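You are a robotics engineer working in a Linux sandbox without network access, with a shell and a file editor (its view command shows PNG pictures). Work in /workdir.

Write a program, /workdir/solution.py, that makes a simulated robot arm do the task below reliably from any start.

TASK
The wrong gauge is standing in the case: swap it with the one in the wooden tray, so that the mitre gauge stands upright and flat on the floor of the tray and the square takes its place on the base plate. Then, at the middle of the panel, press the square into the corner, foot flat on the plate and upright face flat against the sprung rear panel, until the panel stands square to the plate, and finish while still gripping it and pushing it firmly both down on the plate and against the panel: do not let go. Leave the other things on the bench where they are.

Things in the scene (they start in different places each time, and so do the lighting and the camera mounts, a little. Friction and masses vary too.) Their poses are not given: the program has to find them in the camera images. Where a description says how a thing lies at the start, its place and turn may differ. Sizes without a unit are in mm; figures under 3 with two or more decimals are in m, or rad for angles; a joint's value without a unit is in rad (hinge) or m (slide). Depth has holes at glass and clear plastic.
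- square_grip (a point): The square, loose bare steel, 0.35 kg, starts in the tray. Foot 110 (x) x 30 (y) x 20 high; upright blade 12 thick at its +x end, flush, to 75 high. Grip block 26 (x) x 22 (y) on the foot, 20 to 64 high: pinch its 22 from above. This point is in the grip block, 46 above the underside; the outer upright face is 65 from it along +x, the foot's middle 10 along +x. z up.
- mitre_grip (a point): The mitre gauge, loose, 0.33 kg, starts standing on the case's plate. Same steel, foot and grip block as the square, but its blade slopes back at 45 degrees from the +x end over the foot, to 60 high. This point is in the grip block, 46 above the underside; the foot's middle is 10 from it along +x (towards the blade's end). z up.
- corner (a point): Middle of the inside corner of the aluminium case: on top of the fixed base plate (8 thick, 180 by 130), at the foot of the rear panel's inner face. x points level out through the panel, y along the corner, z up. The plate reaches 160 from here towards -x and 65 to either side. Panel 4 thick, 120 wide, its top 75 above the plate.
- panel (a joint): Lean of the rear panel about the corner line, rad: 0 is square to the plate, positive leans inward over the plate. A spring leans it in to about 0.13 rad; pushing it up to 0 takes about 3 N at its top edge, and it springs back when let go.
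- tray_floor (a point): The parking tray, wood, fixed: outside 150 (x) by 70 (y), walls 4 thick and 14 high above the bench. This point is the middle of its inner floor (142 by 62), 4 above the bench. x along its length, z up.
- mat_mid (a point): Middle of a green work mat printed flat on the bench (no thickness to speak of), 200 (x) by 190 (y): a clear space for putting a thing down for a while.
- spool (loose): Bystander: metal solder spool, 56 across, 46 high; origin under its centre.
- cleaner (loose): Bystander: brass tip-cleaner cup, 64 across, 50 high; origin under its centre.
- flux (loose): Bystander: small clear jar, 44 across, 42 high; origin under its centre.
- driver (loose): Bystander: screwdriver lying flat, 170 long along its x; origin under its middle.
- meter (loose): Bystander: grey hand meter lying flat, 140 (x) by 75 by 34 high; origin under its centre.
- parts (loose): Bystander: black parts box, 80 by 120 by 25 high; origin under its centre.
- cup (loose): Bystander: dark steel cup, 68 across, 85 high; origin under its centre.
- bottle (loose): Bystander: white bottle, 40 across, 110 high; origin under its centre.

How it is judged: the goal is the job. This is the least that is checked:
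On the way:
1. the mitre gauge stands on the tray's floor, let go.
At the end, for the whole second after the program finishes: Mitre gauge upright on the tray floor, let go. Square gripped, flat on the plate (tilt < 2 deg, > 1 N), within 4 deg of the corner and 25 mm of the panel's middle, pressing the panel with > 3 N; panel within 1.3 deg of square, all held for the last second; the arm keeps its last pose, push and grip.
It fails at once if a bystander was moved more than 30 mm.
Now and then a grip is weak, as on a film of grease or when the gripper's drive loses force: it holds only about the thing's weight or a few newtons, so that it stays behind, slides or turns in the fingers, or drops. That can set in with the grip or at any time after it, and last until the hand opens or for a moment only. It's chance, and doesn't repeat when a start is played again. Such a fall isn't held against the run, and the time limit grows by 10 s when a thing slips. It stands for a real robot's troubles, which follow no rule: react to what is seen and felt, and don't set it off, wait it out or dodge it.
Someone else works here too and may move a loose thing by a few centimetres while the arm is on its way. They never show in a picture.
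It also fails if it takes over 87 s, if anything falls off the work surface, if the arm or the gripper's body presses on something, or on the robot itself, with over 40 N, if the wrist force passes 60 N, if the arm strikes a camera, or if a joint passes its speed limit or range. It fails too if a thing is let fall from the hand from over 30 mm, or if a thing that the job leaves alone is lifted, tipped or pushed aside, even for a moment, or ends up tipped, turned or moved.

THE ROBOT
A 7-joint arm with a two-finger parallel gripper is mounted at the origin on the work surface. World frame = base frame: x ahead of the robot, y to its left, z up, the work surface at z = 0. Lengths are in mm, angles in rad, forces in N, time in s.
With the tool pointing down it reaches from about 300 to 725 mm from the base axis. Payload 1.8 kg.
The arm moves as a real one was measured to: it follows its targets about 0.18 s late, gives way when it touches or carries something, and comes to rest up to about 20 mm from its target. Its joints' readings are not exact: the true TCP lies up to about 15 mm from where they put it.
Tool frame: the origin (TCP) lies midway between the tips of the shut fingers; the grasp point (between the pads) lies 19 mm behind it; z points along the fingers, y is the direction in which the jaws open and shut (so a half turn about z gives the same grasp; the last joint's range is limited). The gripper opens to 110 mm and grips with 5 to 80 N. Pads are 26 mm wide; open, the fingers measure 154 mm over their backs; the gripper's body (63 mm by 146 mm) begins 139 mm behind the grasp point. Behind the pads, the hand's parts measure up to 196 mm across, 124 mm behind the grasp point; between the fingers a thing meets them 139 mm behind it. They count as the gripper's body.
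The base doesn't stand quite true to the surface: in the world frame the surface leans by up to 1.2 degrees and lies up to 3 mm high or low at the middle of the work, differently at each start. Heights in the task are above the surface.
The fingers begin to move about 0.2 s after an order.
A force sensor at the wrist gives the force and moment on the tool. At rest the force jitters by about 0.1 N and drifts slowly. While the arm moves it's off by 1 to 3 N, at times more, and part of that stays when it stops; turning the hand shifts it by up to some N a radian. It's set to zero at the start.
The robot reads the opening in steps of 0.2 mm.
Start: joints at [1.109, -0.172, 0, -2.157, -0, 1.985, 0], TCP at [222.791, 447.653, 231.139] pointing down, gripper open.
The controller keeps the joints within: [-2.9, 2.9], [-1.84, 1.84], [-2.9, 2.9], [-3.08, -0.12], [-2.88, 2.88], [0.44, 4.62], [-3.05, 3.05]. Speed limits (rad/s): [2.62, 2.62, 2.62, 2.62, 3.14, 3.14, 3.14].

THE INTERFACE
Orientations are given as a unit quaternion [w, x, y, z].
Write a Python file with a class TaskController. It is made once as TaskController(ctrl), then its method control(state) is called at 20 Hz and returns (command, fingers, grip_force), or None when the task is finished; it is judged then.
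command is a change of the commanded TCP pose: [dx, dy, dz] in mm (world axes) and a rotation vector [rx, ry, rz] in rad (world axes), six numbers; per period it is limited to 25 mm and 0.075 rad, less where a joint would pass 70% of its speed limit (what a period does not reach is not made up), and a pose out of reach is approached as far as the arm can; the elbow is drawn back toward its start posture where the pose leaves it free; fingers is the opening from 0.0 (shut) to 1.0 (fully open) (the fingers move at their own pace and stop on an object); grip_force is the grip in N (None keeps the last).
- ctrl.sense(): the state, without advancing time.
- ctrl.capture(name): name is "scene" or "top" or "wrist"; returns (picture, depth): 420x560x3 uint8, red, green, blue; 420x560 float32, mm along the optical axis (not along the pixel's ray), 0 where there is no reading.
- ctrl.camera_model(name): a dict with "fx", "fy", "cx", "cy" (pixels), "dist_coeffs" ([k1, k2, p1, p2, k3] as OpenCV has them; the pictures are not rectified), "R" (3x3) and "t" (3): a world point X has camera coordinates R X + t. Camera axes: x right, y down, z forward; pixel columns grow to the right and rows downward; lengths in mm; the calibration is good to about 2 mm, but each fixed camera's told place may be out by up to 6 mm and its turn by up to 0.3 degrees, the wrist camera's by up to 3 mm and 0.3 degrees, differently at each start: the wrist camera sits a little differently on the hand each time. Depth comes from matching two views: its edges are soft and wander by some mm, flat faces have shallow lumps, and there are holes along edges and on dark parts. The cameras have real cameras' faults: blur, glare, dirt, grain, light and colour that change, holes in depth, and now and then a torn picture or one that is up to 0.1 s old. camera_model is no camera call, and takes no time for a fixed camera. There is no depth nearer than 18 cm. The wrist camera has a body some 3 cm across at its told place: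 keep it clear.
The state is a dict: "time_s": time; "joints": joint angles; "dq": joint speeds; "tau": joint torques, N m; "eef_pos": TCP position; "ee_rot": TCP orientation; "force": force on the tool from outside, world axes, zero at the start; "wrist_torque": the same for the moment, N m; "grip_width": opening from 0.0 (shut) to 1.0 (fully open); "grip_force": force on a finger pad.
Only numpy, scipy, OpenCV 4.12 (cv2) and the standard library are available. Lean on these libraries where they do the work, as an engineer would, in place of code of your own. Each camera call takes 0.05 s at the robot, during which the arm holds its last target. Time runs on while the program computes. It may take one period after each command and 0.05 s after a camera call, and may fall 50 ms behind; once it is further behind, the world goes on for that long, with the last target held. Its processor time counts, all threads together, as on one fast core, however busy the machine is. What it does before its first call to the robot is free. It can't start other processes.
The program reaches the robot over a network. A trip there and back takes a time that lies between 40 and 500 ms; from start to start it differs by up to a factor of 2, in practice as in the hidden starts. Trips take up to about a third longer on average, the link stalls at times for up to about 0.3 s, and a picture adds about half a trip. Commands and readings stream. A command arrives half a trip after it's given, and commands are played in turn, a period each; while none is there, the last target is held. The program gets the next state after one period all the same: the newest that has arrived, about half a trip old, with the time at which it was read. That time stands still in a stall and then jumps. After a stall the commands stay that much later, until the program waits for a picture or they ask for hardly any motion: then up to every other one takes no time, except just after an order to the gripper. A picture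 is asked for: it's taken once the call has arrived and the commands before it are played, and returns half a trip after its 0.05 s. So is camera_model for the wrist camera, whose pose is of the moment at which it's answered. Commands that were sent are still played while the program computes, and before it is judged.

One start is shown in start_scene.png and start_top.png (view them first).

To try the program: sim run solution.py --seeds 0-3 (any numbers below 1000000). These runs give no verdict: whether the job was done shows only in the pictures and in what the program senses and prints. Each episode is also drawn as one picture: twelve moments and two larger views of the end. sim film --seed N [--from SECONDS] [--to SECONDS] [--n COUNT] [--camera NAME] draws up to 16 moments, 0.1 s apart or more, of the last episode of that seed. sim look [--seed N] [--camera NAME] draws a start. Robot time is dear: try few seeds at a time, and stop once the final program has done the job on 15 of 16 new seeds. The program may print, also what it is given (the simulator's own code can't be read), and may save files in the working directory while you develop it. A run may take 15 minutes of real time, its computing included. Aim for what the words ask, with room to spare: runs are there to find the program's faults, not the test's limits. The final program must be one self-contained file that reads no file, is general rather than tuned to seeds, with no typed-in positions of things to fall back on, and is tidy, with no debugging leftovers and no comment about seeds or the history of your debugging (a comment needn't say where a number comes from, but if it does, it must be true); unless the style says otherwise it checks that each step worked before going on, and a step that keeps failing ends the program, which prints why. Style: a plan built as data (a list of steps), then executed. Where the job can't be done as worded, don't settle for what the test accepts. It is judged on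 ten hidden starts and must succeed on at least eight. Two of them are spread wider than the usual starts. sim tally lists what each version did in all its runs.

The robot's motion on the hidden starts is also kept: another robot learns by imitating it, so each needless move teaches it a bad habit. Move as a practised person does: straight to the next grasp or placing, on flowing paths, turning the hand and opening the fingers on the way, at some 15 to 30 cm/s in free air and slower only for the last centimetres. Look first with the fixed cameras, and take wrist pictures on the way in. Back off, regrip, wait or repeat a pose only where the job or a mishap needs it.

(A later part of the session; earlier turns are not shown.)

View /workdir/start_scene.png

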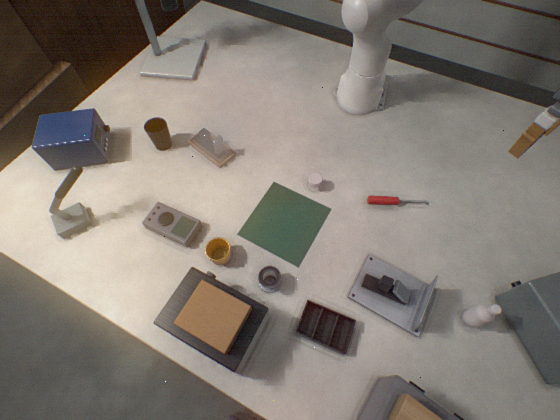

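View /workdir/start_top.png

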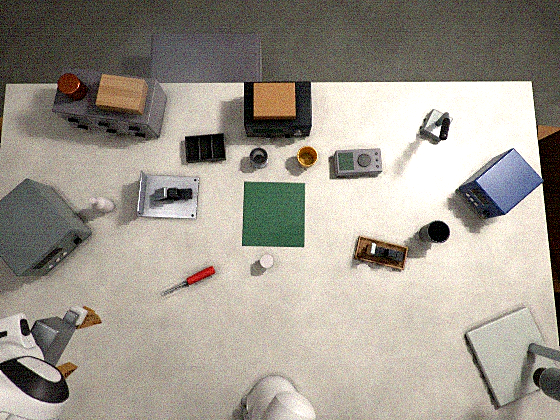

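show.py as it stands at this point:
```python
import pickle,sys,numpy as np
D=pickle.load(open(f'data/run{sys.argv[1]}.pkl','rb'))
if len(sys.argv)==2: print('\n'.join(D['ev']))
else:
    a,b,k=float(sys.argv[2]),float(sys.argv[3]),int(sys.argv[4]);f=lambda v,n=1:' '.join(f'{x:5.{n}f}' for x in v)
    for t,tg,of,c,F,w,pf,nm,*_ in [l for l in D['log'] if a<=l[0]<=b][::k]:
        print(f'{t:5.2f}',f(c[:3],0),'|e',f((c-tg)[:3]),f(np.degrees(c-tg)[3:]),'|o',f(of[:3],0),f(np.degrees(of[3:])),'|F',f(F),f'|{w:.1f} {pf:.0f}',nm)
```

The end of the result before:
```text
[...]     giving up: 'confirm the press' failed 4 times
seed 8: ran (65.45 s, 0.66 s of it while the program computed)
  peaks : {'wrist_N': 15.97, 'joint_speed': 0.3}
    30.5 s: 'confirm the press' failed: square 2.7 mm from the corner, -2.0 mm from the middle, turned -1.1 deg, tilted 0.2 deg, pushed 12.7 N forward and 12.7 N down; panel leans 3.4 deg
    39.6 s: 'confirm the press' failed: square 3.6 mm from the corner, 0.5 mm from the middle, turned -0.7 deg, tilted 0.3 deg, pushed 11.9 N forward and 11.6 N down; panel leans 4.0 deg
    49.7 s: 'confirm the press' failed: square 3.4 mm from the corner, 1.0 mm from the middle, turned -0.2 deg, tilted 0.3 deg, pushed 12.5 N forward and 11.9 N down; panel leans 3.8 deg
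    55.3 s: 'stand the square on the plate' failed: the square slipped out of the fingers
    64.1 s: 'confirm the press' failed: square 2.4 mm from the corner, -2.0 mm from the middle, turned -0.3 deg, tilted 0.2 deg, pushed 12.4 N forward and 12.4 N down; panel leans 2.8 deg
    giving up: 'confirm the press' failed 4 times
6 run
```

```bash
cd /workdir; python3 end.py 3 6 7 8 4 5; python3 show.py 6 25 30.5 3;  python3 show.py 6 | sed -n 20,36p
```

View /workdir/a.png

```text
3 face [-1.4 -1.9  0. ] rot [-0.1  1.6] -0.3 inhand 0.7 lean -0.2 0.95 0.99 0.99
6 face [-0.1  1.2 -0.1] rot [0. 0.] -0.2 inhand 0.1 lean 0.1 0.96 0.99 1.0
7 face [-0.3 -6.5  0.1] rot [0.1 0. ] -0.4 inhand -0.3 lean 0.0 0.95 0.99 1.0
8 face [ 0.1 -2.  -0. ] rot [-0.2 -0.1] -0.1 inhand -0.2 lean -0.0 0.96 0.98 1.0
4 face [ 0.3 -0.9 -0.1] rot [ 0.2 -0.4] -0.2 inhand -0.7 lean 0.1 0.95 0.99 1.0
5 face [-0.4 -4.9  0.1] rot [-0.4  0.1] -0.5 inhand -0.2 lean 0.0 0.96 0.99 1.0
25.04   596   117    91 |e  15.4 -70.9 -15.5  -0.1  -0.1  -1.7 |o    -0    -5     3  -0.9  -0.3  -0.9 |F  -0.7   0.6  -2.9 |19.7 50 set_down/travel/follow
25.19   586   155    91 |e  10.9 -65.2 -15.8   0.1   0.1  -1.6 |o    -0    -5     4  -0.9  -0.3  -0.9 |F   0.7   1.4  -2.1 |19.7 50 set_down/travel/follow
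25.34   577   191    94 |e   3.9 -46.5  -3.8   0.2   0.2  -1.1 |o     0    -5     5  -0.9  -0.3  -0.9 |F  -0.2   0.2  -2.5 |19.7 50 set_down/travel/follow
25.49   569   221    99 |e  -3.5 -19.1   8.9   0.3   0.0  -0.5 |o     1    -5     6  -1.0  -0.3  -0.9 |F  -0.3   1.0  -2.0 |19.7 50 set_down/travel/glide
25.63   563   237    98 |e  -9.3  -3.2  13.8   0.2   0.1  -0.0 |o     3    -5     6  -1.0  -0.3  -0.9 |F  -1.4   1.2  -2.6 |19.7 50 set_down/travel/glide
25.94   561   235    82 |e -11.2  -5.0   3.4  -0.3   1.1  -0.2 |o     8    -4     7  -0.9  -0.7  -0.9 |F  -0.3   1.0  -2.6 |19.7 50 set_down/follow
26.01   563   234    80 |e  -9.5  -5.6  10.7  -0.3   1.1  -0.2 |o    10    -2     8  -0.8  -1.0  -0.8 |F  -0.2  -0.1  -3.0 |19.7 50 set_down/follow
26.24   567   234    77 |e  -5.7  -5.3  20.5  -0.2   0.9  -0.3 |o    12     0     9  -0.7  -1.3  -0.6 |F   0.1  -0.0  -2.9 |19.7 50 set_down/follow
26.38   569   236    76 |e  -3.7  -3.4  23.8  -0.1   0.6  -0.2 |o    12     1     9  -0.7  -1.3  -0.5 |F  -0.6   0.4  -2.4 |19.7 50 set_down/glide
26.54   572   239    68 |e  -0.4  -0.7  18.9   0.0   0.2   0.0 |o    12     0     9  -0.7  -1.3  -0.6 |F  -0.3   0.2  -2.1 |19.7 50 set_down/glide
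26.69   573   240    57 |e   0.8   0.7  10.9   0.0   0.2   0.1 |o    11    -0     9  -0.7  -1.4  -0.6 |F   0.0   0.6  -2.9 |19.7 50 set_down/glide
26.84   573   240    50 |e   1.0   0.7   7.8  -0.1   0.2   0.1 |o    11    -0     9  -0.7  -1.5  -0.7 |F  -0.8   0.1  -2.7 |19.7 50 set_down/glide
26.99   574   240    50 |e   1.5  -1.6   9.3  -0.1   0.1   0.1 |o    11    -0     9  -0.6  -1.5  -0.7 |F  -1.3   0.2  -1.7 |19.7 50 press/glide
27.14   574   240    50 |e   1.1  -8.4   9.3  -0.2   0.1   0.2 |o    11    -0     9  -0.6  -1.5  -0.8 |F  -2.0  -0.0   1.5 |19.7 50 press/glide
27.29   574   240    50 |e   0.6 -15.1   9.4  -0.3   0.0   0.2 |o    11    -0     9  -0.5  -1.5  -0.8 |F  -2.6  -1.4   4.4 |19.7 50 press/glide
27.44   574   241    50 |e   0.1 -21.6   9.4  -0.4  -0.0   0.1 |o    11    -0     9  -0.3  -1.5  -0.8 |F  -3.3  -4.3   6.4 |19.7 50 press/glide
27.59   574   241    50 |e  -0.4 -27.6   9.7  -0.5  -0.1   0.0 |o    11    -0     9  -0.1  -1.4  -0.8 |F  -1.0  -3.8   2.5 |19.7 50 press/glide
27.74   574   248    50 |e  -0.5 -26.3  10.4  -0.4  -0.4  -0.0 |o    11    -0     9   0.2  -1.3  -0.8 |F  -1.1  -2.9   1.2 |19.7 50 press/press_with/glide
27.89   575   256    50 |e  -0.1 -22.5  11.3  -0.3  -0.6   0.1 |o    11    -0     9   0.4  -1.1  -0.9 |F  -0.3  -2.6   0.3 |19.7 50 press/press_with/glide
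28.04   576   260    50 |e   1.0 -22.3  11.8  -0.3  -0.7   0.3 |o    11    -0     9   0.5  -0.9  -1.0 |F  -2.4  -4.8   4.2 |19.7 50 press/press_with/glide
28.19   576   260    50 |e   1.7 -25.2  11.4  -0.3  -0.7   0.3 |o    11    -0     9   0.7  -0.6  -1.1 |F  -2.8  -5.7   4.6 |19.7 50 press/press_with/glide
28.34   576   261    50 |e   2.8 -27.2  10.9  -0.4  -0.6   0.3 |o    11    -0     9   0.9  -0.5  -1.1 |F  -2.2  -6.0   4.2 |19.7 50 press/press_with/glide
28.49   577   262    50 |e   3.7 -28.6  10.6  -0.6  -0.5   0.4 |o    11    -0     9   1.2  -0.4  -1.3 |F  -2.6  -6.0   3.7 |19.7 50 press/press_with/glide
28.64   577   263    50 |e   4.7 -29.8  10.3  -0.6  -0.4   0.3 |o    11    -0     9   1.4  -0.2  -1.4 |F  -2.9  -6.9   4.3 |19.7 50 press/press_with/glide
28.79   577   265    50 |e   5.4 -30.9  10.1  -0.5  -0.3   0.2 |o    11    -0     9   1.6  -0.1  -1.4 |F  -2.8  -7.7   3.9 |19.7 50 press/press_with/glide
28.93   577   265    50 |e   6.0 -32.8   9.9  -0.5  -0.2   0.1 |o    11    -0     9   1.8  -0.1  -1.4 |F  -2.8  -8.0   3.8 |19.7 50 press/press_with/glide
29.09   577   265    50 |e   6.5 -34.4  11.8  -0.5  -0.1  -0.0 |o    11    -0     9   2.0  -0.0  -1.4 |F  -2.5  -8.9   3.8 |19.7 50 press/press_with/glide
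29.23   577   265    50 |e   7.0 -35.7  14.6  -0.5  -0.1  -0.0 |o    11    -0     9   2.1  -0.0  -1.4 |F  -2.3  -9.7   4.0 |19.7 50 press/press_with/glide
29.39   577   265    50 |e   7.4 -36.8  17.2  -0.5  -0.1  -0.1 |o    11    -0     9   2.3   0.0  -1.3 |F  -2.4 -10.1   4.8 |19.7 50 press/press_with/glide
29.53   577   265    50 |e   7.9 -37.6  19.1  -0.5  -0.1  -0.2 |o    11    -0     9   2.5   0.0  -1.3 |F  -2.5 -10.8   6.6 |19.7 50 press/press_with/glide
29.69   577   265    50 |e   8.4 -38.3  20.5  -0.5  -0.0  -0.2 |o    11    -0     9   2.6   0.1  -1.2 |F  -2.8 -11.4   7.6 |19.7 50 press/press_with/glide
30.08   577   265    50 |e   8.7 -38.5  21.2  -0.4   0.0  -0.4 |o    11    -0     9   2.8   0.1  -1.0 |F  -2.6 -11.6   8.7 |19.7 50 confirm/hold/glide
30.23   577   265    50 |e   9.5 -37.2  21.0  -4.0  -1.4  -0.1 |o    12     0     9  -0.7  -1.3  -0.6 |F  -2.7 -11.8   9.7 |19.7 50 recover/follow
30.38   577   265    50 |e   8.6 -28.9  18.7  -3.5  -1.2  -0.2 |o    12     0     9  -0.7  -1.3  -0.6 |F  -2.8 -12.0   9.3 |19.7 50 recover/follow
 19.61 pic v [11.8  1.8  1.3] hand 506.4,-274.3,45.8 r=[-0.4  0.1 83.8] above 37.6 benchz 8.2 tilt [ 0.9 -0.7]
 19.61   fit mitre 502.0,-276.1,12.1 r=[-1.8  0.6 84.4] h 3.8 tilt 0.4 ag 0.98
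 22.19 pic v [  0.5  -9.2 -50. ] hand 609.3,1.2,120.0 r=[ 0.3  2.1 79.8] above 112.1 benchz 7.9 tilt [1.7 2.1]
 22.19   fit square 611.5,-6.7,7.6 r=[-1.1 -0.2 80.4] h -0.5 tilt 0.3 ag 0.99
 23.83 pic v [ 0.2  0.4 -1.7] hand 612.0,-6.2,40.1 r=[-1.5 -0.1 80.4] above 31.7 benchz 8.4 tilt [-0.3 -0.3]
 23.83   held square 2.1,-0.8,-31.9 r=[ 0.  -0.2  0. ] 0.99
 25.94 pic v [ -0.  -15.6 -50.6] hand 561.0,235.4,82.5 r=[-1.1  0.6 85.9] above 73.9 benchz 8.6 tilt [-0.4  1.1]
 25.94   held square 2.2,-0.6,-32.1 r=[ 0.  -0.1  0. ] 1.00
 25.94   fit case 580.3,329.9,7.5 r=[-0.7 -0.5 86. ] h 0.0 tilt 0.0 ag 0.97
 30.08 pic v [-0.2  0.2 -0.1] hand 576.9,264.8,49.6 r=[-1.3 -0.5 85.6] above 40.0 benchz 9.6 tilt [-0.6 -0. ]
 30.08   fit ? 579.4,335.1,8.8 r=[-0.7 -0.4 86.9] h 0.0 tilt 0.0 ag 0.87
 30.08   fit ? 579.3,335.2,16.8 r=[ 3.4 -0.7 86.9] h 8.0 tilt 4.1 ag 0.61
 30.08   held square 2.0,-0.4,-31.8 r=[ 0.  -0.1  0. ] 1.00
 33.12 pic v [  9.7  25.6 113.4] hand 578.7,247.5,150.1 r=[-0.1 -0.6 85. ] above 143.3 benchz 6.7 tilt [ 0.8 -0.2]
 33.12   fit square 585.1,250.1,14.4 r=[-0.6  0.1 84.8] h 7.7 tilt 0.5 ag 1.00
 34.38   fit case 579.4,329.7,5.5 r=[-0.9 -0.4 85.9] h 0.0 tilt 0.0 ag 0.98
 34.83 pic v [-1.2  1.  -1.8] hand 585.5,254.4,47.2 r=[-0.2  0.  85.2] above 37.7 benchz 9.5 tilt [0.6 0.5]
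```

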